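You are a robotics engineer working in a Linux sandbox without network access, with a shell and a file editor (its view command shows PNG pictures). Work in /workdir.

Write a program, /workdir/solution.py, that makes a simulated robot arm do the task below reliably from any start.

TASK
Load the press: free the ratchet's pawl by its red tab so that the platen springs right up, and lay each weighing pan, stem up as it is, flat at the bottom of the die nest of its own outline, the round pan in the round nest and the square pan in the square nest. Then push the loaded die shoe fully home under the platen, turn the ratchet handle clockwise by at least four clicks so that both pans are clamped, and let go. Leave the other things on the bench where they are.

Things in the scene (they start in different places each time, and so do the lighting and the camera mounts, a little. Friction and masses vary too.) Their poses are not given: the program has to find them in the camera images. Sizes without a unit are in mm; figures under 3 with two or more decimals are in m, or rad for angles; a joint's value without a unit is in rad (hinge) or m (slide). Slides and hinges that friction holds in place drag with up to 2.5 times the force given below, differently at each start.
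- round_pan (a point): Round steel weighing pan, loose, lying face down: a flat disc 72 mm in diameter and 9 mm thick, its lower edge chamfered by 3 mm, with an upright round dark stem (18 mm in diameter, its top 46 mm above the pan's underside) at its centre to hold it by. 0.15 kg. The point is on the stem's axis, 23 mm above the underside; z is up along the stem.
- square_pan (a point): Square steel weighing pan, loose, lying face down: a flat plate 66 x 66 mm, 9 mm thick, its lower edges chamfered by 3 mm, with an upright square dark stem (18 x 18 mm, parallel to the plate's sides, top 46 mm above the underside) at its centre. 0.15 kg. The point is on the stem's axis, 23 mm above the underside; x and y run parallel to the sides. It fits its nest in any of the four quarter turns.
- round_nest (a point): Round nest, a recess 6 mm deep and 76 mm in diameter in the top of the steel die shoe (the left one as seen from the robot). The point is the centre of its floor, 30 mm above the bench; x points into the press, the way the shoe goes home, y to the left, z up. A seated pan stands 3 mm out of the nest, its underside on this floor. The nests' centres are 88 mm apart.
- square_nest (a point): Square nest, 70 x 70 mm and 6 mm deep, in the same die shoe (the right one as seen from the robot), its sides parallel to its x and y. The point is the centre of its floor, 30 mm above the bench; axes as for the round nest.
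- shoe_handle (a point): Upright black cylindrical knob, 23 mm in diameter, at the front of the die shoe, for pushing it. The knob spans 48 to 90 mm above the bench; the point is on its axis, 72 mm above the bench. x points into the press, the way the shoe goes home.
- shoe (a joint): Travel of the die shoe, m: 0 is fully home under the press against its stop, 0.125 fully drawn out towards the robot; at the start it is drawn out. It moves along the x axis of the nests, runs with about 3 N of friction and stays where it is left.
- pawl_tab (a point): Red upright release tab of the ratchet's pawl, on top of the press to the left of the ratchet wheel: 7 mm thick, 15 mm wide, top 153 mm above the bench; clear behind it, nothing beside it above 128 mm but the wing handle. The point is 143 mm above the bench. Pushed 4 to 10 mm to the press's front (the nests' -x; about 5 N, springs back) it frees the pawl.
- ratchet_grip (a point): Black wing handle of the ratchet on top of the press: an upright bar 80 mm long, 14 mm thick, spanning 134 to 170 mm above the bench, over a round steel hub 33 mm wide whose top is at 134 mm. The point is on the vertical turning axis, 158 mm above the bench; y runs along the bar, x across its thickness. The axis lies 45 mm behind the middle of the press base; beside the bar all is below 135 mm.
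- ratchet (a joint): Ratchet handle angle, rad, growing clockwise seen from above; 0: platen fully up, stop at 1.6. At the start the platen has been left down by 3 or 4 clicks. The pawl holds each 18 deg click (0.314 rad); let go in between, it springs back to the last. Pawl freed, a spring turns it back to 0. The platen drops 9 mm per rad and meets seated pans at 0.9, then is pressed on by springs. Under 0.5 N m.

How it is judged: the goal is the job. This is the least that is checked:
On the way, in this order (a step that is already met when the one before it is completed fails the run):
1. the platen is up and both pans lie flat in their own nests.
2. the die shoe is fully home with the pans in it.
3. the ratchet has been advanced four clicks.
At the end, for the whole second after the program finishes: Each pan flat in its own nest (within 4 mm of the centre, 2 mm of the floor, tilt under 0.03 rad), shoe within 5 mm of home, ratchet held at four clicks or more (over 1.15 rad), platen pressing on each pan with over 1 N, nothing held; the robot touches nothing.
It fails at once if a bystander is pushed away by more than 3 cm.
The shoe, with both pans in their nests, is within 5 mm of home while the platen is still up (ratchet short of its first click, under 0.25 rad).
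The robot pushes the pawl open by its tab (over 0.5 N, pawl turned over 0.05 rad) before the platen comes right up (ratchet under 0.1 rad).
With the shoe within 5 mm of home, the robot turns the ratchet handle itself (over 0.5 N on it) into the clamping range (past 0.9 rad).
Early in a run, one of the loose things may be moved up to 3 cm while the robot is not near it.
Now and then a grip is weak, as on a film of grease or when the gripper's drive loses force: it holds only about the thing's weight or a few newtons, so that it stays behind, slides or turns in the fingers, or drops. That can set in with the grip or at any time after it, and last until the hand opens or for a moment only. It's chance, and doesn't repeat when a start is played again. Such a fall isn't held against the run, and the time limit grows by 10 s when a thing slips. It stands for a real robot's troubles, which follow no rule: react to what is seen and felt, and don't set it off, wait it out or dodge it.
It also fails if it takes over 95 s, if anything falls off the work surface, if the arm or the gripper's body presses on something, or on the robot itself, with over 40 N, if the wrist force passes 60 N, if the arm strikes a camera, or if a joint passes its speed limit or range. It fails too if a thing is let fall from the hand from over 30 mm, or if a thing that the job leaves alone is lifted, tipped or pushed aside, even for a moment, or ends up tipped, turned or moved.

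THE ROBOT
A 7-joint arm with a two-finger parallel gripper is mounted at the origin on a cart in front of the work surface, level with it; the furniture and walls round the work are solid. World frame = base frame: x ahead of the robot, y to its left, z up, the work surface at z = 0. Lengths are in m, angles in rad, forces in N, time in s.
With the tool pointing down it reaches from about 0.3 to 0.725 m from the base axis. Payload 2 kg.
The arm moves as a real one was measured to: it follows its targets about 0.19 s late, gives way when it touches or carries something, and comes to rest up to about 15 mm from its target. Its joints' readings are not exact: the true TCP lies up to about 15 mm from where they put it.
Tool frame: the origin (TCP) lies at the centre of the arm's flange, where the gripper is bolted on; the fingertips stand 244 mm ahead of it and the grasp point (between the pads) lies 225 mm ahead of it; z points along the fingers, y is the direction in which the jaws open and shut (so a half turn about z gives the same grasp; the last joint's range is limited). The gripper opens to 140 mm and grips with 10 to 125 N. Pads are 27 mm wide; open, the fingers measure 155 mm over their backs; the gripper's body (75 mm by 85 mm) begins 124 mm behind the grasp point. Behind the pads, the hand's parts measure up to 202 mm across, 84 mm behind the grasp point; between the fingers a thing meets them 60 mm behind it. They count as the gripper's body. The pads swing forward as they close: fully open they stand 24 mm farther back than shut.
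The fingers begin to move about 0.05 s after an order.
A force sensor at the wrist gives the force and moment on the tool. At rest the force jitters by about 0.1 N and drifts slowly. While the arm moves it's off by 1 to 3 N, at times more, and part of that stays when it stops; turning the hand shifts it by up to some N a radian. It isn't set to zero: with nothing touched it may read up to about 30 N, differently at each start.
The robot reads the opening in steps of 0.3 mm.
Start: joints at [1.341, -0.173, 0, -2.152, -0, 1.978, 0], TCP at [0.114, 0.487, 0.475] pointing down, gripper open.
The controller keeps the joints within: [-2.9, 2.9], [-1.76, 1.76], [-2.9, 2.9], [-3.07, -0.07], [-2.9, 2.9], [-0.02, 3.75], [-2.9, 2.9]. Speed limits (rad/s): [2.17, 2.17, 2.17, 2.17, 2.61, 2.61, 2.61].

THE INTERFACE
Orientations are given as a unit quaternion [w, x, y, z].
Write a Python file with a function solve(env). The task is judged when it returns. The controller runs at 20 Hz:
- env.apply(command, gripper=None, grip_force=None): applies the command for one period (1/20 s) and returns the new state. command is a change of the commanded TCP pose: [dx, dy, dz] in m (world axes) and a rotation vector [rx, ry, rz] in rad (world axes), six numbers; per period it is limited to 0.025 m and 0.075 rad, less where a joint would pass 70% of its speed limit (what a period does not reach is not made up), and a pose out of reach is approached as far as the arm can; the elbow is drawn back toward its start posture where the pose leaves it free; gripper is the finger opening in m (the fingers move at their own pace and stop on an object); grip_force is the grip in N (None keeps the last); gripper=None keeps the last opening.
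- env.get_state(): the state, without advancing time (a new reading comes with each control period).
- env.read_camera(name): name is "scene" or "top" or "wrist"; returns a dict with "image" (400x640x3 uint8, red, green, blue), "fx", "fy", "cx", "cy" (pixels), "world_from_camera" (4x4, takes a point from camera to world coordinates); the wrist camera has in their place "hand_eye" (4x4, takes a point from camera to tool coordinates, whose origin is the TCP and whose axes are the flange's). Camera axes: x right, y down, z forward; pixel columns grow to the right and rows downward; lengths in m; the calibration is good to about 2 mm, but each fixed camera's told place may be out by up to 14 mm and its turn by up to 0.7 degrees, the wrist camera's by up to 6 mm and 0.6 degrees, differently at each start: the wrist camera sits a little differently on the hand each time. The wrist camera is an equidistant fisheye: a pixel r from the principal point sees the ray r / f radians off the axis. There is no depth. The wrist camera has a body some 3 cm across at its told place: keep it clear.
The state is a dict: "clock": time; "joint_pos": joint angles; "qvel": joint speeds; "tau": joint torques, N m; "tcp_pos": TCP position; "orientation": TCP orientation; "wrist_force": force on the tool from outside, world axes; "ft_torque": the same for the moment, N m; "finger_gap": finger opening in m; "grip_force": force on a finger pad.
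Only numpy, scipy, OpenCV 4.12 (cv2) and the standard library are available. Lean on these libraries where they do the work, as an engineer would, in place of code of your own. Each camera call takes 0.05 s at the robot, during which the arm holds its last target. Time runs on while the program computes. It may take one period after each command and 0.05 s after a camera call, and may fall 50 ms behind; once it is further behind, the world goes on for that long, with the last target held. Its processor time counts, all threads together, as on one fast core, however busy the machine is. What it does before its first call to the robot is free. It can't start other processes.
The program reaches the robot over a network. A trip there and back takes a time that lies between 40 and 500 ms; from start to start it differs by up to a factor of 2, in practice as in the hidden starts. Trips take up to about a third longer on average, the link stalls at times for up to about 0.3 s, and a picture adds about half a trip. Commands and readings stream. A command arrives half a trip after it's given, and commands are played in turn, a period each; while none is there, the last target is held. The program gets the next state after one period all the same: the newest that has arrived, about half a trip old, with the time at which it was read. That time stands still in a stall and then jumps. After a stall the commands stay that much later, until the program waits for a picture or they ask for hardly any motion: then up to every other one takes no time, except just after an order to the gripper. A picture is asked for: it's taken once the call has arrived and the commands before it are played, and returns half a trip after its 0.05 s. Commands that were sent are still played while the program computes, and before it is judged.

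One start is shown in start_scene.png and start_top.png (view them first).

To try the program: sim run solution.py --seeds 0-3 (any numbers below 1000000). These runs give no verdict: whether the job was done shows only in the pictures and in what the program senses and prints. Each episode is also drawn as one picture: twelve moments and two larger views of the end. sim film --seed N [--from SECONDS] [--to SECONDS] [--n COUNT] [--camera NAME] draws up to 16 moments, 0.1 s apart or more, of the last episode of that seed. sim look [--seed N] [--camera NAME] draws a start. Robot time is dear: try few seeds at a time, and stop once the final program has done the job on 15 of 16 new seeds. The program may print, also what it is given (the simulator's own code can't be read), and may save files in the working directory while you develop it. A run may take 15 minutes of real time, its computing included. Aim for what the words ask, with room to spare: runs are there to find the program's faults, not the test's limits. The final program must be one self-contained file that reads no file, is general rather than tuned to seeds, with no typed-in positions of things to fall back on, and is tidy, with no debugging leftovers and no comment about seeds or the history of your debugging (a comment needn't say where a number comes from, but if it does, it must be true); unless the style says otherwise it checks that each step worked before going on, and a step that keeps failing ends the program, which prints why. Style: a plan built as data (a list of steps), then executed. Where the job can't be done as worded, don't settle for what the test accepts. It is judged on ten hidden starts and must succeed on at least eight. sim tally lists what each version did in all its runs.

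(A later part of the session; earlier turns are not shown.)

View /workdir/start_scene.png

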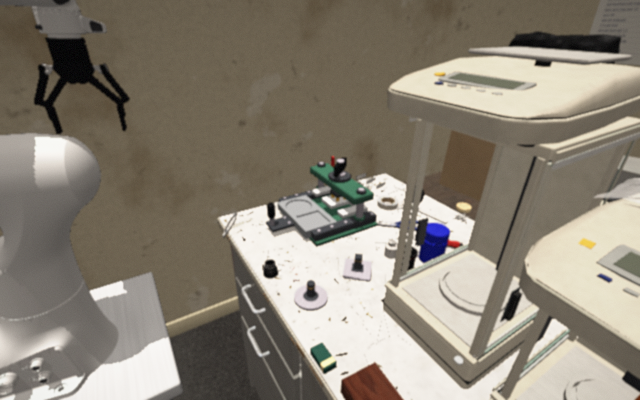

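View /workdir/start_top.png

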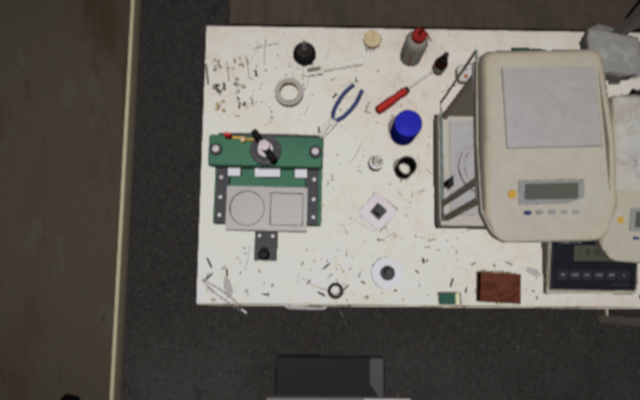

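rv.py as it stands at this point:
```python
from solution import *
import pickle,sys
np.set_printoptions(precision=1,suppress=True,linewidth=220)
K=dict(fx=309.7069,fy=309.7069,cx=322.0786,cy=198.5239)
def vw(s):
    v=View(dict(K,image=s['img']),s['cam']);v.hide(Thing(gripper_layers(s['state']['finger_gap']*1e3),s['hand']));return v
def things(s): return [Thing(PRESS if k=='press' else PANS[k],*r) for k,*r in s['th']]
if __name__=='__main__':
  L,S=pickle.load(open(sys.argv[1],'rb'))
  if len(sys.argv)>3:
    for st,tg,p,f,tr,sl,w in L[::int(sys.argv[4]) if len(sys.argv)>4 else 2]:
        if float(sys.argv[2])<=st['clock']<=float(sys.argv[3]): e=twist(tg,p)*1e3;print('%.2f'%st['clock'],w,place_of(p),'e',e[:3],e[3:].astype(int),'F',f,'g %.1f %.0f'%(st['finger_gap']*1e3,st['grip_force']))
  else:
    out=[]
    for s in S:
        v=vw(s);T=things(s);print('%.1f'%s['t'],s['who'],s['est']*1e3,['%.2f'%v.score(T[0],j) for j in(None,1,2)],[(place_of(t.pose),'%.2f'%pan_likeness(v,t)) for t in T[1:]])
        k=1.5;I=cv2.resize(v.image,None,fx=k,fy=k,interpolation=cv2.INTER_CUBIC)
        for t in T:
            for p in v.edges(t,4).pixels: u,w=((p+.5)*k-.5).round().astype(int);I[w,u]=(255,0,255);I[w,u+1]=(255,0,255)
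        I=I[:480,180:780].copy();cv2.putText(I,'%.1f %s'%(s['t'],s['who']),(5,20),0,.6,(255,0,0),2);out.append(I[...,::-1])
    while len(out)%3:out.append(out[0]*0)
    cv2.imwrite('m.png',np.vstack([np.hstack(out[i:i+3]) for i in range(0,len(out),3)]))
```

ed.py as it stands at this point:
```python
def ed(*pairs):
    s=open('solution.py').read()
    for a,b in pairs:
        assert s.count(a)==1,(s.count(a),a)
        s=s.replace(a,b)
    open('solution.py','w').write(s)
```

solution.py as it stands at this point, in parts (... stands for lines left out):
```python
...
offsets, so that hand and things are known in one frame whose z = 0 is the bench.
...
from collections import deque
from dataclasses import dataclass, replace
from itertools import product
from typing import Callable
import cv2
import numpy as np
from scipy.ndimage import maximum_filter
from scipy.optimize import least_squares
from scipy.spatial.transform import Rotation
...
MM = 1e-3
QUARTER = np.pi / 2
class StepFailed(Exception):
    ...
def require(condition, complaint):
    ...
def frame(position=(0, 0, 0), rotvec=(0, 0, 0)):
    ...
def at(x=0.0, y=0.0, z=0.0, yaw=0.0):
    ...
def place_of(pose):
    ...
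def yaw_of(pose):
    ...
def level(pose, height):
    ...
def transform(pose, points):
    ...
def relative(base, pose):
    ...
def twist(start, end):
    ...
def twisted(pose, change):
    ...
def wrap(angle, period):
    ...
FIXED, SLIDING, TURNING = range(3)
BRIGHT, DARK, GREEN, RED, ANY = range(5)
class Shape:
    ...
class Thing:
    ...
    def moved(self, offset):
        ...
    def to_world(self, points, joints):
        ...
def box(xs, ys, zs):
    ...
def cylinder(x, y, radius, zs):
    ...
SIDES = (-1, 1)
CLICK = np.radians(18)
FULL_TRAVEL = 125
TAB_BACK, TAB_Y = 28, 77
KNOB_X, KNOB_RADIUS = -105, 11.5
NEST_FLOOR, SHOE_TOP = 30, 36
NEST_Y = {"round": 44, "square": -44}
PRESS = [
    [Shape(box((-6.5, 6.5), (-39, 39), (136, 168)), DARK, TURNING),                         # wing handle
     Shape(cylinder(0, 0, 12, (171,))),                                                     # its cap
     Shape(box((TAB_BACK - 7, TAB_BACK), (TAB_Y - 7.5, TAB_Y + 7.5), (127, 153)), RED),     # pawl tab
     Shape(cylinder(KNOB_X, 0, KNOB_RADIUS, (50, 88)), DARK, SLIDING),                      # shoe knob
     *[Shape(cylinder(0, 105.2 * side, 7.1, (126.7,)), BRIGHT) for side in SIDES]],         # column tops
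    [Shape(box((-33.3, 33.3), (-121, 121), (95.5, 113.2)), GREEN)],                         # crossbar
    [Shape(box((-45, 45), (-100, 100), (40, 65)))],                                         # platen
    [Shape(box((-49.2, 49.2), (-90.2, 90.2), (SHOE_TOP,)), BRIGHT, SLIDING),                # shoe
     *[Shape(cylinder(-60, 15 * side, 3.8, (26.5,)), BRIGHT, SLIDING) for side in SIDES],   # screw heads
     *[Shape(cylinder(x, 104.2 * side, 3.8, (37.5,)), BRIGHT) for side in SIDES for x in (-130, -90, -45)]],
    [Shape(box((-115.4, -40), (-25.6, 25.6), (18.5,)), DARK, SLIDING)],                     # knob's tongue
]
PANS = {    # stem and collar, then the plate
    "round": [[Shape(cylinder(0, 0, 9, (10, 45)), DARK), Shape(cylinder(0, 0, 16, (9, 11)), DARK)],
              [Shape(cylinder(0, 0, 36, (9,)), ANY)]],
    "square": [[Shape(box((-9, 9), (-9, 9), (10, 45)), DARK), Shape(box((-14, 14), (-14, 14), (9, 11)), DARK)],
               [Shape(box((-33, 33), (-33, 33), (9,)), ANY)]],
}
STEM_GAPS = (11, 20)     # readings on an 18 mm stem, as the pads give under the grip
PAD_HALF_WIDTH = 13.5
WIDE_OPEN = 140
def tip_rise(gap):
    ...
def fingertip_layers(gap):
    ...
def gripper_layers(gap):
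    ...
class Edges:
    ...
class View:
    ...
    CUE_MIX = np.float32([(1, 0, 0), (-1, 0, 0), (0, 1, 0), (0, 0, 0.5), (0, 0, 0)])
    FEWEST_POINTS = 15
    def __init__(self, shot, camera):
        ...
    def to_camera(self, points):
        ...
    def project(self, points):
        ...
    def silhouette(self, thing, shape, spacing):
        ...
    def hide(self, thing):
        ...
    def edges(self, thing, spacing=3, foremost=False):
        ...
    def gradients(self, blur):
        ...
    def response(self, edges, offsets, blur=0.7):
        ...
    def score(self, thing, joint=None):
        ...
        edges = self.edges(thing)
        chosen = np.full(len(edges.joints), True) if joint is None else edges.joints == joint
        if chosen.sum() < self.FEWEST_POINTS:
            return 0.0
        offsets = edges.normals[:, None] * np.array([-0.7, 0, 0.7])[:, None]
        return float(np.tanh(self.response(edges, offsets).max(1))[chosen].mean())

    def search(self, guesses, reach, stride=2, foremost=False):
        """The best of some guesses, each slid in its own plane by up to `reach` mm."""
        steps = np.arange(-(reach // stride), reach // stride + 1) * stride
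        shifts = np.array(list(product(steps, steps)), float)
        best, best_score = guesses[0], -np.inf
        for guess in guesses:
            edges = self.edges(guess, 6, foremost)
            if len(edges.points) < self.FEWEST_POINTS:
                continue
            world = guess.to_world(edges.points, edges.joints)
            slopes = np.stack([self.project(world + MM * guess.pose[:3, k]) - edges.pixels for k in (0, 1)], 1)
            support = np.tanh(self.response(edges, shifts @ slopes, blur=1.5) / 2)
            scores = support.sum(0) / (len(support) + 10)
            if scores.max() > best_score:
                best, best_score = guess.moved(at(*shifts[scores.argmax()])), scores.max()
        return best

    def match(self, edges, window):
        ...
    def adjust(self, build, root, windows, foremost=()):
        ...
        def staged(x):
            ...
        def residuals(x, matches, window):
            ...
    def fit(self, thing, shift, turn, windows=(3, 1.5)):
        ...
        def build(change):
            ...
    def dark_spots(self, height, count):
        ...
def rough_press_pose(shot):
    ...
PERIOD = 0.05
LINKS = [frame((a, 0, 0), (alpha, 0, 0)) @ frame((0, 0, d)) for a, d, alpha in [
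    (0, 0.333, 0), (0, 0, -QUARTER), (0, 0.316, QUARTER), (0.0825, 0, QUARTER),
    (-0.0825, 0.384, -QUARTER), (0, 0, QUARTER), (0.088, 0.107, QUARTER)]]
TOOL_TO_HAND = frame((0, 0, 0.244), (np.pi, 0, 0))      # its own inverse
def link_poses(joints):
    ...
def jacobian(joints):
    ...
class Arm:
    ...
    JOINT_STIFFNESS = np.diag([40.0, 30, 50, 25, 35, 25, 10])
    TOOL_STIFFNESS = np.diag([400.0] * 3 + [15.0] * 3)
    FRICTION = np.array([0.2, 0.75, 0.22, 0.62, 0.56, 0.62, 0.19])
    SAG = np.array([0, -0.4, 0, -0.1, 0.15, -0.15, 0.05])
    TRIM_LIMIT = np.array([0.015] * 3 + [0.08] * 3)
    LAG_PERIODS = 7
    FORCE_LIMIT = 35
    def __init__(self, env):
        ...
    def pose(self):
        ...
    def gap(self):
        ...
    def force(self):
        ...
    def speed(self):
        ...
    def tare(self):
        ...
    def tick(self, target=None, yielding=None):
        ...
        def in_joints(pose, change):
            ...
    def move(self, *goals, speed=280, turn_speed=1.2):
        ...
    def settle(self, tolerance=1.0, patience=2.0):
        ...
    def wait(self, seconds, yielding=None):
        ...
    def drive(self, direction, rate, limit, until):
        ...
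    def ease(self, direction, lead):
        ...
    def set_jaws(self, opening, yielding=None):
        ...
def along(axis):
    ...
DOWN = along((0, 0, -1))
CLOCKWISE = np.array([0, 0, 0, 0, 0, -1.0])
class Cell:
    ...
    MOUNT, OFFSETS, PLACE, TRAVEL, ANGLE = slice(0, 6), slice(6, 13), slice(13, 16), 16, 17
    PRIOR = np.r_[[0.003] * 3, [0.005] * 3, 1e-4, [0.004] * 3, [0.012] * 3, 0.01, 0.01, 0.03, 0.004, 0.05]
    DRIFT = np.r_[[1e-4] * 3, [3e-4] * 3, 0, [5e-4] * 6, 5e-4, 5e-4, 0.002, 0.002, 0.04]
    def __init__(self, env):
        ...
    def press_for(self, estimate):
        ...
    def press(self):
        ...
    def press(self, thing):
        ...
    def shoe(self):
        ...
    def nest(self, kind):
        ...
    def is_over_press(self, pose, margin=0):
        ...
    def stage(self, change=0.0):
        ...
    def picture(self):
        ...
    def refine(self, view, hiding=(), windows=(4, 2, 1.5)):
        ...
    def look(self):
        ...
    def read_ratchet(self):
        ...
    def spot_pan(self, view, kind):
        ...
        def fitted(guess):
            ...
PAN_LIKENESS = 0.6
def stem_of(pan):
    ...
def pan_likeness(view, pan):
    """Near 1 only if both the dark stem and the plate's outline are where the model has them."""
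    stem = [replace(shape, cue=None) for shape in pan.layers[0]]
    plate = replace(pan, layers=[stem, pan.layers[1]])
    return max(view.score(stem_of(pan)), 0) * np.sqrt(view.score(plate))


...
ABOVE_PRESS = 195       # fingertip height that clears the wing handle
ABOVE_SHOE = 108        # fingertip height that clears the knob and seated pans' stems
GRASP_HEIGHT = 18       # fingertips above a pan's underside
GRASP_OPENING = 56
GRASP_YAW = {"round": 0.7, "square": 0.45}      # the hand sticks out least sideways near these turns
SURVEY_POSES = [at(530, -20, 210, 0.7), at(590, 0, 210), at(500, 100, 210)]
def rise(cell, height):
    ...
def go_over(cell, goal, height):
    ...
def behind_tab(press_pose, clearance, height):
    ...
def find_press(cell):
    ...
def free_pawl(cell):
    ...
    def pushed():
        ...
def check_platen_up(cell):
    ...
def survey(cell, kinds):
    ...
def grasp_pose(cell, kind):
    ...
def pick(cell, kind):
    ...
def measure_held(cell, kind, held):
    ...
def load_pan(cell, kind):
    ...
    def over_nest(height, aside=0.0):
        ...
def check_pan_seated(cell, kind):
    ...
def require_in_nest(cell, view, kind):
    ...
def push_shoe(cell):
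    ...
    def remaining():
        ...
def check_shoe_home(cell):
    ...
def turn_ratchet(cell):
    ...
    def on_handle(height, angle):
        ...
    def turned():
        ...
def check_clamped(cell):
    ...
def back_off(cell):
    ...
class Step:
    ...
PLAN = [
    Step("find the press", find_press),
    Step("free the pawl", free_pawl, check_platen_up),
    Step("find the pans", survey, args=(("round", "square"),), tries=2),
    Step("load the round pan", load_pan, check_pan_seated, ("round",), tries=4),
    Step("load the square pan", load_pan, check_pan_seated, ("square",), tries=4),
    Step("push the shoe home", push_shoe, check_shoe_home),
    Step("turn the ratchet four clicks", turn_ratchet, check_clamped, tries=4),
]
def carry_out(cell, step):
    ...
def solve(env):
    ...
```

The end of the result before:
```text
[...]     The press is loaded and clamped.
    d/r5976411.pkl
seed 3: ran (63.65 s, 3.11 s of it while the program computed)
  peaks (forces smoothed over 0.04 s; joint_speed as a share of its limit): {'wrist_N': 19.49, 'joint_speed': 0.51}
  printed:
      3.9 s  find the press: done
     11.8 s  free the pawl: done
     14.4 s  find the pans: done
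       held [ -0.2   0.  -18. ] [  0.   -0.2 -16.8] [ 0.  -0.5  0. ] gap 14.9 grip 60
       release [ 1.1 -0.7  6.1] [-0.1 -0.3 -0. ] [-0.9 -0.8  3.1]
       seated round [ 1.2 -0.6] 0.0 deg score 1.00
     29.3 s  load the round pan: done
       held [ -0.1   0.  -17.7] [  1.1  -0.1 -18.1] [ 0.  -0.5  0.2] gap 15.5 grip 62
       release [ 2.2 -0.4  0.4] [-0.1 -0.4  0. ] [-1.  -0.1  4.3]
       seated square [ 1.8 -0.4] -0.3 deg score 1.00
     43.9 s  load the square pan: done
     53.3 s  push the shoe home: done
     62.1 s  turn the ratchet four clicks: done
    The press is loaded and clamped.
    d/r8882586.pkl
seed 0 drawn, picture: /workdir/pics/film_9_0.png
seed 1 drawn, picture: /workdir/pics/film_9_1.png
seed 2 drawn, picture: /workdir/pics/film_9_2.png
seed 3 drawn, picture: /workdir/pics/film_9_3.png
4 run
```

```bash
cd /workdir; python3 rv.py d/r8882586.pkl 26 28.3 1;python3 rv.py d/r9963102.pkl 27.3 29.3 2; for f in 9963102 8230594 5976411; do python3 rv.py d/r$f.pkl 7.5 11.2 5|cut -c1-110; done
```

```text
26.00 load_pan.settle [531.9 175.   56.6] e [ 0.3 -1.  -1.2] [-3  1  2] F [ 0.3 -1.1 -2.1] g 14.2 64
26.06 load_pan.settle [532.  175.   56.8] e [ 0.3 -1.  -1.1] [-3  1  2] F [ 0.3 -1.1 -2.3] g 14.2 64
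26.09 load_pan.settle [532.  175.   56.8] e [ 0.4 -1.  -1. ] [-3  0  2] F [ 0.2 -0.9 -2.4] g 14.2 64
26.16 load_pan.settle [532.1 175.   56.9] e [ 0.4 -1.  -0.9] [-4  0  2] F [ 0.3 -0.9 -2.4] g 14.2 64
26.21 load_pan.settle [532.1 175.   57. ] e [ 0.5 -1.  -0.8] [-4  0  2] F [ 0.3 -0.9 -2.4] g 14.2 64
26.25 load_pan.settle [532.1 175.   57.1] e [ 0.5 -1.  -0.8] [-4  0  2] F [ 0.3 -0.8 -2.3] g 14.2 64
26.30 load_pan.settle [532.2 175.   57.1] e [ 0.5 -1.  -0.7] [-4  0  2] F [ 0.3 -0.9 -2.2] g 14.2 64
26.36 load_pan.settle [532.2 175.   57.2] e [ 0.5 -1.  -0.7] [-4  0  2] F [ 0.3 -0.9 -2.3] g 14.2 64
26.41 load_pan.settle [532.2 175.   57.2] e [ 0.5 -1.  -0.7] [-4  0  2] F [ 0.3 -0.9 -2.3] g 14.2 64
26.45 load_pan.settle [532.2 175.   57.2] e [ 0.6 -1.  -0.6] [-4  0  2] F [ 0.3 -0.8 -2.3] g 14.2 64
26.51 load_pan.drive [532.2 175.   57.3] e [ 0.6 -1.   0.4] [-4  0  2] F [ 0. -0.  0.] g 14.2 64
26.56 load_pan.drive [532.3 175.   57.3] e [ 0.6 -1.   1.4] [-4  0  2] F [-0.  -0.   0.1] g 14.2 64
26.61 load_pan.drive [532.3 175.   57.3] e [ 0.6 -1.   2.5] [-4  0  2] F [-0. -0.  0.] g 14.2 64
26.66 load_pan.drive [532.3 175.   57.3] e [ 0.6 -1.   3.5] [-4  0  2] F [-0. -0.  0.] g 14.2 64
26.70 load_pan.drive [532.3 175.   57.3] e [ 0.7 -1.   4.5] [-4  0  2] F [-0.1  0.   0.1] g 14.2 64
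26.76 load_pan.drive [532.4 175.1  57.2] e [ 0.8 -0.9  5.4] [-3  0  2] F [-0.  -0.   0.1] g 14.2 64
26.80 load_pan.drive [532.5 175.2  57.1] e [ 0.8 -0.8  6.2] [-3 -1  1] F [ 0.1 -0.   0.1] g 14.2 64
26.86 load_pan.drive [532.4 175.2  56.6] e [ 0.8 -0.8  6.8] [-3 -1  1] F [ 0.  -0.1  0.1] g 14.2 64
26.91 load_pan.drive [532.3 175.1  56. ] e [ 0.7 -0.8  7.2] [-3 -2  1] F [ 0.2 -0.2  0.2] g 14.2 64
26.96 load_pan.drive [532.2 175.1  55.3] e [ 0.6 -0.9  7.4] [-3 -2  1] F [ 0.2 -0.3  0.2] g 14.2 64
27.00 load_pan.drive [532.1 175.   54.5] e [ 0.5 -1.   7.6] [-3 -2  1] F [ 0.2 -0.4  0.2] g 14.2 64
27.06 load_pan.drive [532.  174.9  53.3] e [ 0.4 -1.   7.4] [-3 -2  1] F [ 0.3 -0.5  0.2] g 14.2 64
27.10 load_pan.drive [532.1 175.   52.9] e [ 0.4 -1.   8. ] [-3 -2  1] F [ 0.3 -0.5  0.5] g 14.2 64
27.16 load_pan.drive [532.4 175.2  52.9] e [ 0.8 -0.8  9. ] [-2 -3  1] F [ 0.1 -0.6  1.2] g 14.2 64
27.21 load_pan.drive [532.6 175.2  52.9] e [ 0.9 -0.8 10. ] [-2 -4  1] F [-0.2 -0.6  1.9] g 14.2 64
27.26 load_pan.drive [532.6 175.3  52.9] e [ 1.  -0.7 11. ] [-2 -4  0] F [-0.5 -0.6  2.9] g 14.2 64
27.31 load_pan.drive [532.7 175.3  52.8] e [ 1.  -0.7 12. ] [-2 -4  0] F [-0.9 -0.8  3.7] g 14.2 64
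27.36 load_pan.ease [532.7 175.3  52.8] e [ 1.  -0.7  2. ] [-2 -4  0] F [-1.1 -0.8  4.3] g 14.2 64
27.41 load_pan.wait [532.7 175.3  52.8] e [ 1.  -0.7  2. ] [-2 -4  0] F [-1.4 -0.9  5.1] g 14.2 64
27.46 load_pan.wait [532.7 175.3  52.8] e [ 1.  -0.7  1.9] [-2 -4  0] F [-1.6 -1.   5.9] g 14.2 64
27.51 load_pan.wait [532.7 175.3  52.9] e [ 1.  -0.7  2.1] [-2 -4  0] F [-1.4 -1.   5.3] g 14.2 64
27.55 load_pan.wait [532.7 175.3  52.9] e [ 1.  -0.7  2.1] [-2 -4  0] F [-1.3 -0.9  4.3] g 14.2 64
27.60 load_pan.wait [532.7 175.3  52.9] e [ 1.1 -0.7  2.1] [-1 -4  0] F [-0.9 -0.8  3.1] g 14.2 64
27.64 sj.set_jaws [532.7 175.3  52.9] e [ 1.1 -0.6  2.1] [-1 -4  0] F [-0.5 -0.6  1.8] g 14.2 64
27.71 sj.set_jaws [532.7 175.3  52.9] e [ 1.1 -0.6  2.1] [-1 -4  0] F [-0.4 -0.7  1.5] g 14.2 64
27.76 sj.set_jaws [532.7 175.4  52.9] e [ 1.1 -0.6  2.1] [-1 -4  0] F [-0.3 -0.8  1.2] g 16.4 22
27.81 sj.set_jaws [532.8 175.5  53. ] e [ 1.1 -0.5  2.2] [ 0 -4 -1] F [-0.3 -0.9  1.2] g 28.1 0
27.85 sj.set_jaws [533.  175.7  53.2] e [ 1.3 -0.3  2.4] [ 0 -5 -1] F [-0.2 -0.9  1.3] g 38.6 0
27.91 sj.set_jaws [533.2 176.   53.5] e [ 1.6 -0.   2.6] [ 0 -5 -1] F [-0.1 -0.9  1.4] g 53.1 0
27.96 sj.set_jaws [533.4 176.1  53.6] e [1.8 0.1 2.8] [ 0 -5 -1] F [-0.1 -0.9  1.8] g 55.9 0
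28.01 load_pan.move [533.5 176.3  53.7] e [1.8 0.3 2.8] [ 0 -5 -1] F [ 0.  -0.8  1.8] g 55.9 0
28.06 load_pan.move [533.6 176.3  53.8] e [1.9 0.3 2.3] [ 0 -5 -1] F [-0.  -0.7  1.9] g 55.9 0
28.11 load_pan.move [533.6 176.4  53.8] e [1.8 0.4 1.1] [ 0 -5 -2] F [-0.  -0.8  1.9] g 55.9 0
28.16 load_pan.move [533.5 176.4  53.8] e [ 1.8  0.4 -1.2] [ 0 -5 -2] F [-0.1 -0.8  1.8] g 55.9 0
28.21 load_pan.move [533.5 176.4  53.8] e [ 1.6  0.4 -4.8] [ 0 -4 -2] F [-0.1 -0.8  1.9] g 55.9 0
28.26 load_pan.move [533.6 176.5  53.8] e [ 1.5  0.4 -9.6] [ 0 -4 -1] F [-0.2 -0.9  1.8] g 55.9 0
27.36 load_pan.drive [561.3 191.2  59.6] e [ 0.5 -0.4  9.1] [-1  0 -1] F [ 0.2  0.2 -0.1] g 14.2 64
27.45 load_pan.drive [561.6 191.3  58.9] e [ 0.8 -0.3 10.4] [-1  0 -1] F [0.3 0.1 0.1] g 14.2 64
27.56 load_pan.drive [561.8 191.3  56.9] e [ 0.9 -0.3 10.4] [-1 -1 -1] F [0.4 0.4 0.4] g 14.2 64
27.66 load_pan.drive [561.7 191.3  54.5] e [ 0.9 -0.4  9.9] [-2 -1 -1] F [0.4 0.7 0.3] g 14.2 64
27.75 load_pan.drive [561.7 191.3  52.3] e [ 0.8 -0.4  9.7] [-2  0 -1] F [-0.3  0.5  1.3] g 14.2 64
27.85 load_pan.drive [561.9 191.4  52.2] e [ 1.  -0.3 11.7] [-2 -1  0] F [-1.2  0.1  3.7] g 14.2 64
27.96 load_pan.wait [561.9 191.4  52.2] e [ 1.  -0.3  2. ] [-1 -1  0] F [-1.7 -0.3  5. ] g 14.2 64
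28.06 load_pan.wait [561.8 191.4  52.1] e [ 1.  -0.3  1.9] [-1 -1  0] F [-1.8 -0.4  5.4] g 14.2 64
28.16 load_pan.wait [561.8 191.4  52. ] e [ 0.9 -0.2  1.9] [-1 -1  0] F [-2.  -0.5  6.3] g 14.2 64
28.26 sj.set_jaws [561.9 191.4  52.4] e [ 1.1 -0.2  2.2] [ 0 -1 -1] F [-1.9 -0.2  5.7] g 14.2 64
28.36 sj.set_jaws [562.  191.5  52.5] e [ 1.1 -0.1  2.3] [ 0 -1  0] F [-0.8  0.2  2.7] g 14.2 64
28.42 sj.set_jaws [562.  191.5  52.5] e [ 1.1 -0.1  2.3] [ 0 -1  0] F [-0.1  0.3  1. ] g 14.2 64
28.42 sj.set_jaws [562.  191.5  52.5] e [ 1.1 -0.1  2.3] [ 0 -1  0] F [-0.3  0.3  1.1] g 14.2 64
28.42 sj.set_jaws [562.  191.5  52.5] e [ 1.1 -0.1  2.3] [ 0 -1  0] F [-0.3  0.4  1.2] g 14.2 64
28.76 load_pan.move [561.8 192.   52.6] e [1.  0.4 2.3] [ 0 -1  0] F [0.  0.5 1.5] g 55.9 0
28.86 load_pan.move [561.8 192.1  52.6] e [0.9 0.4 0.6] [0 0 0] F [0.4 0.6 1.8] g 55.9 0
28.96 load_pan.move [561.8 192.1  52.6] e [ 0.8  0.4 -5.4] [1 1 0] F [0.3 0.7 1.8] g 55.9 0
29.06 load_pan.move [561.8 192.1  52.6] e [  0.6   0.3 -16.3] [2 6 0] F [0.4 0.6 1.8] g 55.9 0
29.16 load_pan.move [561.8 192.1  52.6] e [  0.4   0.3 -30. ] [ 2 11  0] F [0.4 0.5 1.9] g 55.9 0
29.26 load_pan.move [561.9 192.1  52.7] e [  0.2   0.2 -42.7] [ 3 16  0] F [0.3 0.4 1.8] g 55.9 0
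7.80 free_pawl.move [650.3 212.1 113.9] e [-0.9  0.5 -0.1] [3 5 1] F [ 0.1  0.  -0. ] g 140.0 0
8.06 free_pawl.move [651.  212.3 114.4] e [4.7 0.  0.7] [2 2 0] F [ 0.  -0.1 -0.2] g 140.0 0
8.30 free_pawl.move [649.  212.1 114.3] e [12.9 -1.3  1.1] [-3 -1  0] F [ 0.2 -0.3  0.2] g 140.0 0
8.56 free_pawl.move [641.6 211.6 113.5] e [ 8.9 -2.3  0.5] [-9 -3  0] F [ 0.4 -0.3 -0.3] g 140.0 1
8.81 free_pawl.drive [642.  211.4 112.7] e [11.3 -2.7 -0.3] [ -9 -15   2] F [ 2.8 -0.1 -1.4] g 140.0 1
9.06 free_pawl.drive [641.5 211.5 112.6] e [13.3 -3.  -0.4] [ -9 -17   3] F [ 3.3 -0.1 -1.6] g 140.0 2
9.31 free_pawl.drive [641.  211.8 112.5] e [15.2 -3.1 -0.5] [ -9 -19   3] F [ 3.9 -0.4 -1.8] g 140.0 2
9.56 free_pawl.drive [637.8 212.9 112.7] e [14.6 -2.4 -0.3] [ -8 -16   3] F [ 3.2 -0.2 -1.2] g 140.0 1
9.80 carry_out.free_pawl [632.7 213.7 113.1] e [ 6. -1.  0.] [ -7 -12   2] F [ 1.  -0.9 -0.7] g 140.0 1
10.05 carry_out.free_pawl [631.7 213.4 113.7] e [ 4.4 -1.3  0.7] [-5 -7  1] F [ 1.3  0.2 -0.8] g 140.0 1
10.31 carry_out.free_pawl [631.5 213.1 114.3] e [ 3.5 -1.5  1.3] [-3 -4  0] F [ 1.3  0.2 -0.8] g 140.0 1
10.56 carry_out.free_pawl [632.2 213.1 114.4] e [ 3.5 -1.3  1.4] [-2 -3  0] F [ 1.4  0.4 -0.6] g 140.0 1
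10.81 free_pawl.move [633.  213.1 114.5] e [-2.1 -0.3  0.8] [-2 -3  0] F [ 1.5  0.  -0.3] g 140.0 1
11.06 free_pawl.move [636.  212.3 115.1] e [-11.9   0.8   0.2] [-2 -1 -3] F [ 1.3  0.4 -0.9] g 140.0 1
7.62 free_pawl.move [624.5 252.5 113.6] e [-0.3 -0.1 -0.4] [4 3 0] F [ 0.1 -0.1 -0. ] g 140.0 0
7.88 free_pawl.move [624.5 252.9 114.4] e [5.2 1.3 0.7] [2 1 1] F [ 0.1 -0.1  0.3] g 140.0 0
8.12 free_pawl.move [621.5 251.7 114.3] e [11.7  1.8  1.2] [-4 -1  2] F [0.3 0.  0.4] g 140.0 0
8.38 free_pawl.move [616.6 249.8 113.3] e [9.1 0.4 0.3] [-7 -9  4] F [ 1.1  0.5 -0.7] g 140.0 1
8.62 free_pawl.drive [616.6 249.8 112.8] e [11.6  0.7 -0.2] [ -6 -17   5] F [ 3.1  0.8 -1.6] g 140.0 2
8.88 free_pawl.drive [616.  249.8 112.7] e [13.5  1.  -0.3] [ -5 -18   5] F [ 3.7  1.  -1.7] g 140.0 2
9.12 free_pawl.drive [613.3 249.9 112.8] e [13.3  1.4 -0.2] [ -4 -16   6] F [ 2.3  0.7 -0.9] g 140.0 1
9.38 carry_out.free_pawl [608.8 249.7 113.2] e [6.9 0.9 0.2] [ -3 -12   5] F [ 1.   0.5 -0.7] g 140.0 1
9.62 carry_out.free_pawl [608.6 249.7 113.1] e [6.9 1.  0.1] [ -1 -10   5] F [1.3 0.8 0. ] g 140.0 1
9.88 carry_out.free_pawl [607.2 249.5 113.6] e [5.2 0.7 0.6] [-1 -5  5] F [ 1.4  0.7 -0.1] g 140.0 1
10.12 carry_out.free_pawl [606.7 249.4 113.7] e [4.2 0.6 0.7] [ 0 -3  4] F [ 1.2  0.8 -0.6] g 140.0 1
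10.38 free_pawl.move [606.4 249.3 113.9] e [-2.9 -0.3  0.2] [ 0 -1  4] F [ 1.3  0.7 -1. ] g 140.0 1
10.62 free_pawl.move [610.6 249.2 115.6] e [-12.1  -2.2   0.6] [0 0 1] F [ 1.2  0.5 -1.5] g 140.0 1
10.88 free_pawl.move [621.  247.8 117.7] e [-2.4 -3.6 -1.7] [-2  3 -5] F [ 0.3  0.3 -0. ] g 140.0 0
11.12 free_pawl.move [622.7 248.5 122.2] e [ -0.7  -2.9 -45.4] [-3  8 -5] F [ 0.  -0.2 -0.6] g 140.0 0
7.79 free_pawl.move [635.5 214.3 114.4] e [0.7 0.1 0.5] [3 3 0] F [-0.5  0.2 -0.1] g 140.0 0
8.04 free_pawl.move [635.3 214.3 114.6] e [ 9.5 -0.6  1.1] [-1  0 -2] F [-0.4  0.1 -0.1] g 140.0 0
8.29 free_pawl.move [629.1 213.6 113.4] e [10.8 -1.9  0.4] [-9 -1 -2] F [-0.1  0.2 -0.1] g 140.0 0
8.54 free_pawl.drive [626.8 213.3 112.7] e [10.  -2.4 -0.3] [-11 -13   0] F [ 3.   0.2 -1.9] g 140.0 2
8.79 free_pawl.drive [626.6 213.3 112.4] e [12.4 -2.7 -0.6] [-11 -17   1] F [ 3.5  0.1 -2. ] g 140.0 2
9.05 free_pawl.drive [626.1 213.5 112.3] e [14.4 -2.8 -0.7] [-10 -19   1] F [ 4.4 -0.1 -2.1] g 140.0 2
9.29 free_pawl.drive [624.1 214.3 112.4] e [14.8 -2.4 -0.6] [ -8 -17   2] F [ 3.5 -0.1 -1.8] g 140.0 0
9.54 carry_out.free_pawl [618.1 215.3 112.8] e [ 6.7 -1.  -0.2] [ -7 -12   2] F [ 1.  -0.3 -1. ] g 140.0 1
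9.78 carry_out.free_pawl [617.3 215.3 113.1] e [ 5.6 -1.   0.1] [-6 -9  1] F [ 1.2  0.5 -0.9] g 140.0 1
10.04 carry_out.free_pawl [616.4 215.3 113.4] e [ 4.  -0.9  0.4] [-5 -5  1] F [ 1.1  0.7 -1.3] g 140.0 1
10.29 carry_out.free_pawl [616.5 214.9 114. ] e [ 3.3 -1.2  1. ] [-4 -4  0] F [ 1.2  0.5 -1.4] g 140.0 1
10.53 free_pawl.move [617.1 214.7 114.4] e [-0.  -0.9  1. ] [-3 -3  0] F [ 1.2  0.6 -1.4] g 140.0 1
10.79 free_pawl.move [618.8 214.4 114.8] e [-13.    0.7  -0.1] [-3 -2 -2] F [ 1.2  0.8 -1.3] g 140.0 1
11.05 free_pawl.move [628.2 210.3 117.3] e [-5.3 -3.1  0.8] [-5  2 -9] F [ 0.2  0.  -0. ] g 140.0 0
```

```bash
cd /workdir; cat > gp.py <<'E'
from rv import *
for f in sys.argv[1:]:
    L,S=pickle.load(open(f,'rb'));last=None;print(f)
    for st,tg,p,F,tr,sl,w in L:
        k=(round(st['finger_gap']*1e3,1),round(st['grip_force']/2)*2)
        if k!=last and w.split('.')[0] in('load_pan','turn_ratchet') and k[0]<50:print('%.2f'%st['clock'],w,k,place_of(p),F)
        last=k
E
python3 gp.py d/r8882586.pkl d/r9963102.pkl d/r8230594.pkl; cat > zs.py <<'E'
from rv import *
rows=[]
for f in sys.argv[1:]:
    L,S=pickle.load(open(f,'rb'));r=[cv2.resize(s['img'][135:265,250:390],None,fx=3,fy=3,interpolation=cv2.INTER_CUBIC) for s in S if s['who'] in('measure_held','check_pan_seated')]
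    rows.append(np.hstack(r[:2]+r[-2:]))
cv2.imwrite('m.png',np.vstack(rows)[...,::-1])
E
python3 zs.py d/r8882586.pkl d/r9963102.pkl d/r8230594.pkl d/r5976411.pkl
```

View /workdir/m.png

```text
d/r8882586.pkl
23.86 load_pan.move (16.1, 30) [530.9 175.4  79.8] [ 0.5 -0.9 -2.1]
23.90 load_pan.move (17.1, 14) [530.9 175.6  79.8] [ 0.5 -0.8 -1.8]
23.96 load_pan.move (14.2, 56) [530.9 175.6  79.7] [ 0.4 -0.8 -1.9]
24.00 load_pan.move (14.2, 64) [530.8 175.5  79.3] [ 0.4 -0.8 -1.8]
d/r9963102.pkl
20.63 load_pan.move (17.1, 14) [537.8 -77.3  72.6] [ 1.9 -1.8 -1.2]
20.68 load_pan.move (14.2, 64) [537.7 -77.3  76.1] [ 2.1 -1.9 -1.3]
d/r8230594.pkl
```

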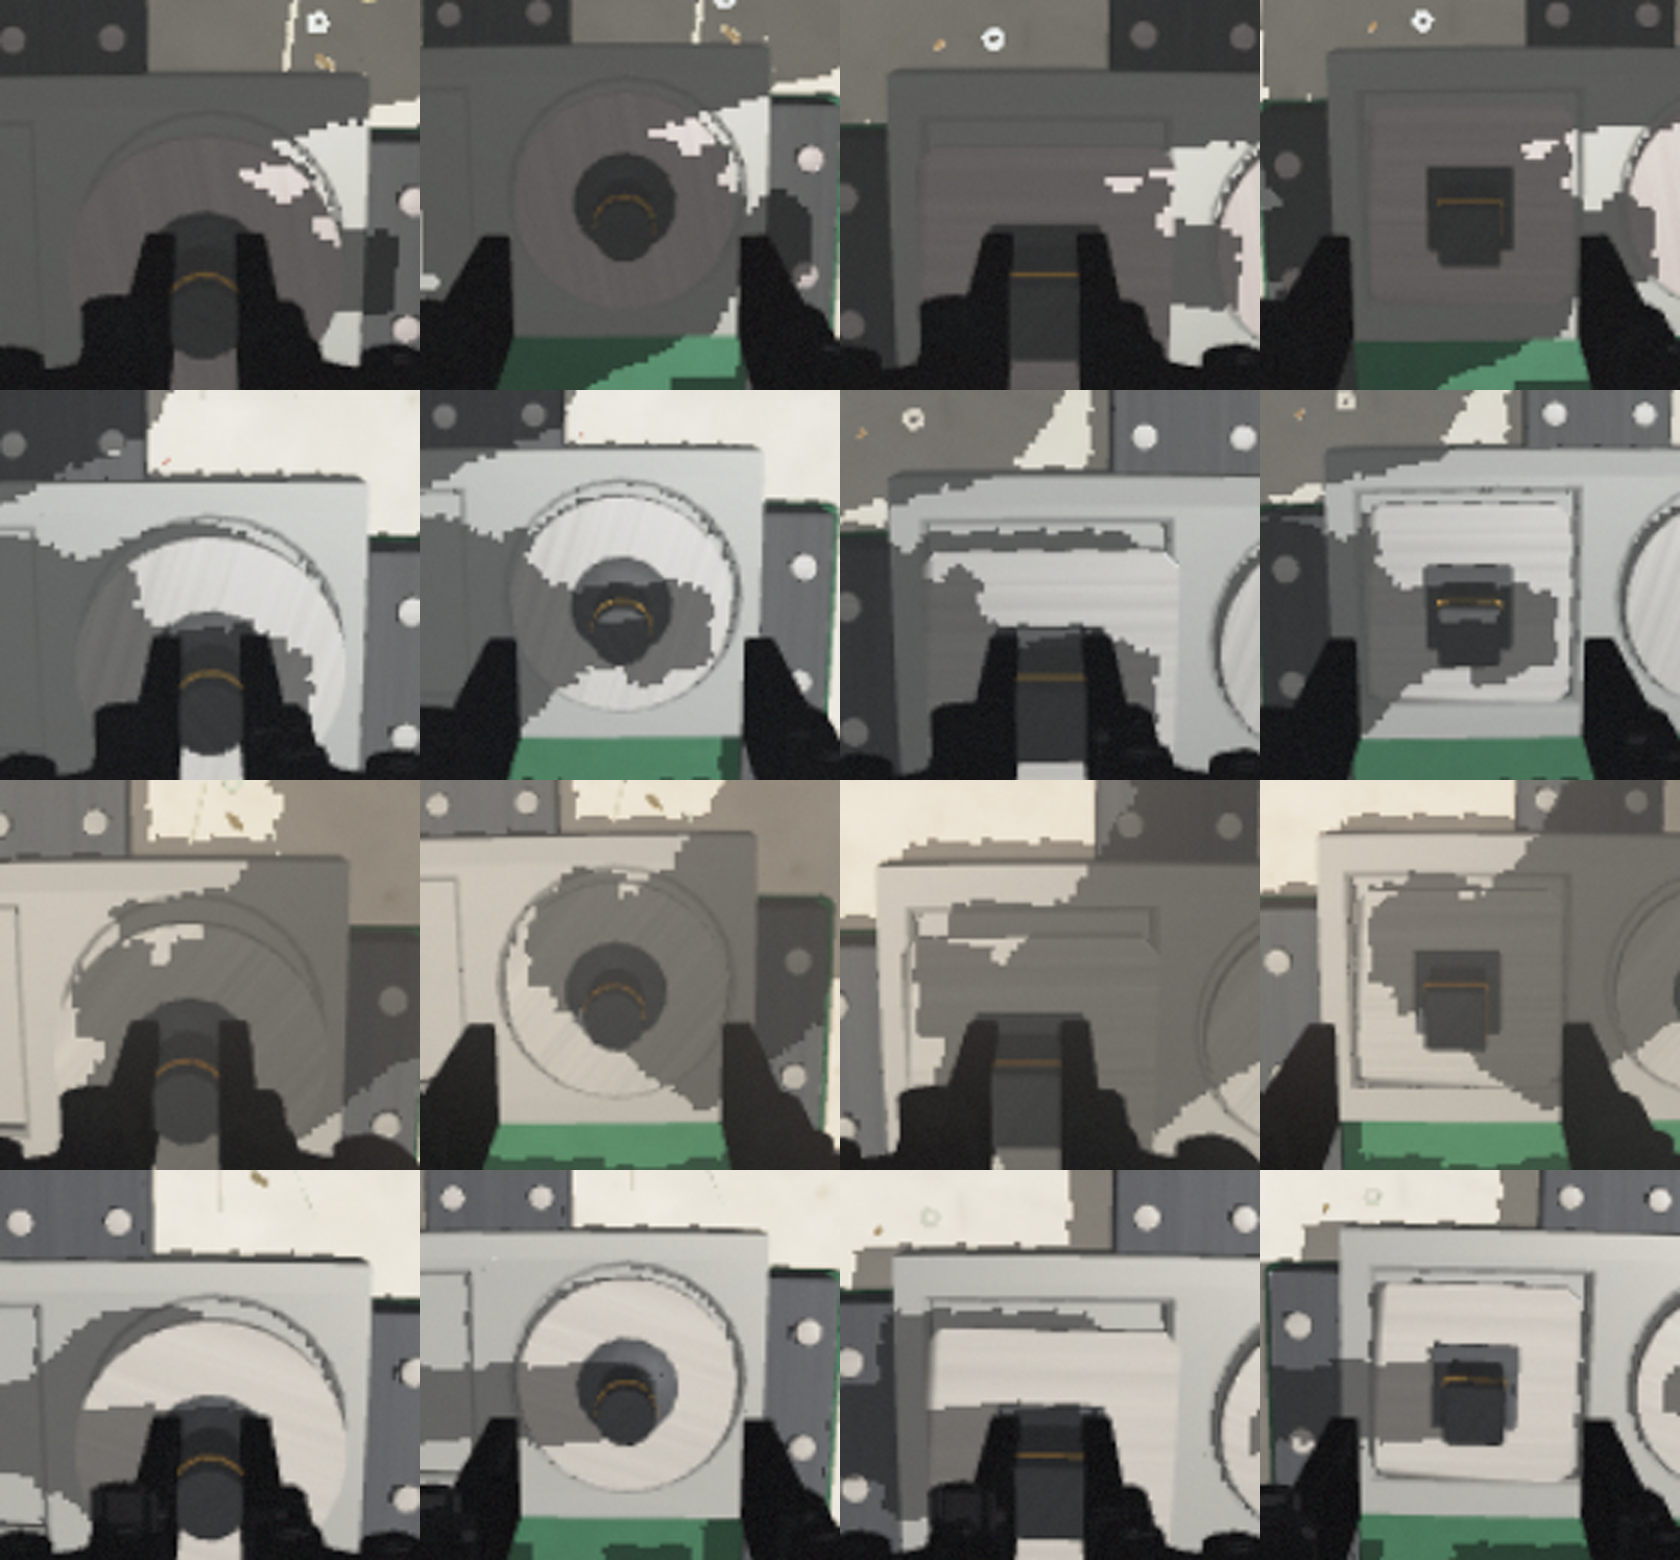

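```bash
cd /workdir; cat > mg.py <<'E'
from rv import *
for f in sys.argv[1:]:
    L,S=pickle.load(open(f,'rb'));print(f,'press',['%.2f'%vw(s).score(things(s)[0],j) for s in S for w,j in (('find_press',None),('read_ratchet',2),('check_shoe_home',1)) if s['who']==w])
    for s in S:
        T=things(s)
        if len(T)<2 or s['who']=='measure_held':continue
        v=vw(s);o=''
        for (k,*_),t in list(zip(s['th'],T))[1:][-2 if s['who']=='look' else -1:]:
            o+=' | %s true %.2f (stem %.2f)'%(k,pan_likeness(v,t),v.score(stem_of(t)))
            for kk in PANS:
                yaws=np.arange(6)*QUARTER/6 if kk=='square' else [0];r=[]
                for b in (0,34):
                  for x,y in v.dark_spots(b+15,10):
                    g=v.fit(v.search([Thing(PANS[kk],at(x,y,b,a)) for a in yaws],12),(3,3,3*(b>0)),(.05*(b>0),.05*(b>0),.15))
                    px,py,_=place_of(relative(T[0].pose,g.pose))
                    if (-170<px<50 and abs(py)<120)!=(b>0):continue
                    if kk!=k or np.linalg.norm((place_of(g.pose)-place_of(t.pose))[:2])>20:r.append((round(pan_likeness(v,g),2),int(x),int(y)))
                if kk==k or s['who']!='look':o+=' %s:%s'%(kk[0],' '.join('%.2f@%d,%d'%a for a in sorted(r)[::-1][:2]))
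        print('  %.0f'%s['t'],s['who'][:5],o)
E
OMP_NUM_THREADS=1 python3 mg.py d/r8882586.pkl d/r9963102.pkl d/r8230594.pkl d/r5976411.pkl d/r1555745.pkl
```

```text
d/r8882586.pkl press ['0.73', '0.85', '0.91', '0.99']
  14 look  | round true 0.77 (stem 1.00) r:0.70@424,-99 0.59@697,-330 | square true 0.76 (stem 1.00) s:0.67@673,-306 0.67@532,-111
  17 look  | round true 0.93 (stem 1.00) r:0.65@427,-96 0.56@385,-6
  29 check  | round true 0.86 (stem 1.00) r:0.88@421,-99 0.59@382,15 s:0.99@421,-99 0.60@532,174
  32 look  | square true 0.94 (stem 1.00) s:0.61@442,171 0.55@379,-225
  44 check  | square true 0.85 (stem 1.00) r:0.95@535,174 0.58@415,150 s:0.76@535,174 0.57@415,150
d/r9963102.pkl press ['0.80', '0.92', '0.75', '0.94']
  15 look  | round true 0.80 (stem 1.00) r:0.68@439,-111 0.63@700,-324 | square true 0.78 (stem 1.00) s:0.71@439,201 0.70@673,-294
  17 look  | round true 0.80 (stem 1.00) r:0.57@439,-111 0.57@385,3
  31 check  | round true 0.93 (stem 0.99) r:0.89@439,-108 0.58@433,153 s:0.97@439,-108 0.73@565,198
  33 look  | square true 0.89 (stem 1.00) s:0.63@466,219 0.61@376,0
  47 check  | square true 0.94 (stem 1.00) r:0.98@559,186 0.64@553,105 s:0.78@559,186 0.68@388,21
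d/r8230594.pkl press ['0.79', '0.83', '0.92', '0.95']
  14 look  | round true 0.87 (stem 1.00) r:0.75@427,-108 0.60@436,192 | square true 0.88 (stem 1.00) s:0.72@673,-303 0.71@541,-129
  17 look  | round true 0.91 (stem 0.97) r:0.50@388,-15 0.44@436,213
  30 check  | round true 0.82 (stem 0.99) r:0.86@430,-105 0.59@694,-213 s:0.99@430,-105 0.69@538,210
  33 look  | square true 0.91 (stem 0.99) s:0.69@535,201 0.53@457,186
  46 check  | square true 0.89 (stem 0.99) r:0.61@550,123 0.58@694,-195 s:0.48@385,-204 0.44@391,6
d/r5976411.pkl press ['0.83', '0.98', '0.74', '0.97']
  15 look  | round true 0.90 (stem 0.99) r:0.77@544,-84 0.68@673,-294 | square true 0.89 (stem 1.00) s:0.75@673,-294 0.71@421,-135
  17 look  | round true 0.82 (stem 1.00) r:0.68@370,-24 0.50@385,-228
  30 check  | round true 0.96 (stem 1.00) r:0.84@544,-81 0.59@391,-210 s:0.93@544,-81 0.79@553,189
  33 look  | square true 0.91 (stem 1.00) s:0.69@550,180 0.49@388,-216
  45 check  | square true 0.97 (stem 1.00) r:0.98@553,186 0.77@541,102 s:0.73@553,186 0.54@388,-216
d/r1555745.pkl press ['0.81', '0.90', '0.96', '0.96']
  15 look  | round true 0.72 (stem 1.00) r:0.68@427,-99 0.63@394,3 | square true 0.79 (stem 1.00) s:0.67@673,-297 0.62@550,-135
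  17 look  | round true 0.94 (stem 1.00) r:0.72@427,-105 0.68@391,3
  30 check  | round true 0.95 (stem 1.00) r:0.86@427,-99 0.58@391,24 s:0.97@427,-99 0.68@547,186
  33 look  | square true 0.92 (stem 1.00) s:0.68@379,-3 0.53@373,-222
  45 check  | square true 0.98 (stem 1.00) r:0.99@550,183 0.75@544,99 s:0.80@550,183 0.62@694,-198
```

```bash
cd /workdir; python3 - <<'E'
from ed import ed
ed(('''    def search(self, guesses''','''    def alignment(self, thing):
        """The share of a thing's outlines that have an edge, however faint, running the same way."""
        edges = self.edges(thing, spacing=2)
        if len(edges.points) < self.FEWEST_POINTS:
            return 0.0
        offsets = edges.normals[:, None] * np.array([-0.5, 0.5])[:, None]
        across = np.maximum(self.response(edges, offsets, blur=1.0), 1e-6)
        lengthwise = self.response(replace(edges, normals=edges.normals[:, ::-1] * (1, -1)), offsets, blur=1.0)
        support = np.tanh(3 * across) * np.exp(-(np.arctan2(lengthwise, across) / 0.4) ** 2)
        return float(support.max(1).sum() / (len(support) + 5))

    def search(self, guesses'''),
("    return max(view.score(stem_of(pan)), 0) * np.sqrt(view.score(plate))","    return np.sqrt(view.alignment(stem_of(pan)) * view.alignment(plate))"))
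E
OMP_NUM_THREADS=1 python3 mg.py d/r8882586.pkl d/r9963102.pkl d/r8230594.pkl d/r5976411.pkl d/r1555745.pkl
```

```text
d/r8882586.pkl press ['0.73', '0.85', '0.91', '0.99']
  14 look  | round true 0.71 (stem 1.00) r:0.43@424,-99 0.37@670,-90 | square true 0.65 (stem 1.00) s:0.41@532,-111 0.34@673,-306
  17 look  | round true 0.85 (stem 1.00) r:0.36@427,-96 0.31@385,-6
  29 check  | round true 0.79 (stem 1.00) r:0.42@421,-99 0.33@685,-198 s:0.80@421,-99 0.39@532,174
  32 look  | square true 0.81 (stem 1.00) s:0.41@379,-225 0.36@370,-6
  44 check  | square true 0.80 (stem 1.00) r:0.82@535,174 0.29@415,150 s:0.43@535,174 0.31@415,150
d/r9963102.pkl press ['0.80', '0.92', '0.75', '0.94']
  15 look  | round true 0.68 (stem 1.00) r:0.41@439,-111 0.34@385,9 | square true 0.76 (stem 1.00) s:0.38@385,9 0.35@535,-81
  17 look  | round true 0.75 (stem 1.00) r:0.36@439,-111 0.35@385,3
  31 check  | round true 0.77 (stem 0.99) r:0.47@439,-108 0.36@433,153 s:0.76@439,-108 0.39@565,198
  33 look  | square true 0.76 (stem 1.00) s:0.34@379,-228 0.29@376,0
  47 check  | square true 0.75 (stem 1.00) r:0.87@559,186 0.44@553,105 s:0.43@559,186 0.33@385,-222
d/r8230594.pkl press ['0.79', '0.83', '0.92', '0.95']
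  14 look  | round true 0.80 (stem 1.00) r:0.50@427,-108 0.30@673,-303 | square true 0.75 (stem 1.00) s:0.42@541,-129 0.37@391,-9
  17 look  | round true 0.75 (stem 0.97) r:0.39@388,-15 0.23@436,213
  30 check  | round true 0.72 (stem 0.99) r:0.48@430,-105 0.38@694,-213 s:0.76@430,-105 0.38@538,210
  33 look  | square true 0.80 (stem 0.99) s:0.42@535,201 0.41@385,-210
  46 check  | square true 0.76 (stem 0.99) r:0.44@550,123 0.36@694,-195 s:0.36@652,-135 0.36@385,-204
d/r5976411.pkl press ['0.83', '0.98', '0.74', '0.97']
  15 look  | round true 0.70 (stem 0.99) r:0.48@544,-84 0.38@679,-153 | square true 0.70 (stem 1.00) s:0.41@421,-135 0.34@679,-153
  17 look  | round true 0.77 (stem 1.00) r:0.36@370,-24 0.33@385,-228
  30 check  | round true 0.82 (stem 1.00) r:0.47@544,-81 0.37@691,-204 s:0.77@544,-81 0.44@553,189
  33 look  | square true 0.76 (stem 1.00) s:0.45@388,-216 0.44@550,180
  45 check  | square true 0.78 (stem 1.00) r:0.85@553,186 0.46@541,102 s:0.40@553,186 0.40@388,-216
d/r1555745.pkl press ['0.81', '0.90', '0.96', '0.96']
  15 look  | round true 0.68 (stem 1.00) r:0.39@427,-99 0.32@433,186 | square true 0.63 (stem 1.00) s:0.40@550,-135 0.33@394,3
  17 look  | round true 0.83 (stem 1.00) r:0.40@427,-105 0.38@391,3
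  30 check  | round true 0.82 (stem 1.00) r:0.47@427,-99 0.40@391,24 s:0.82@427,-99 0.38@547,186
  33 look  | square true 0.78 (stem 1.00) s:0.40@379,-3 0.32@373,-222
  45 check  | square true 0.79 (stem 1.00) r:0.86@550,183 0.42@694,-198 s:0.41@550,183 0.34@391,24
```

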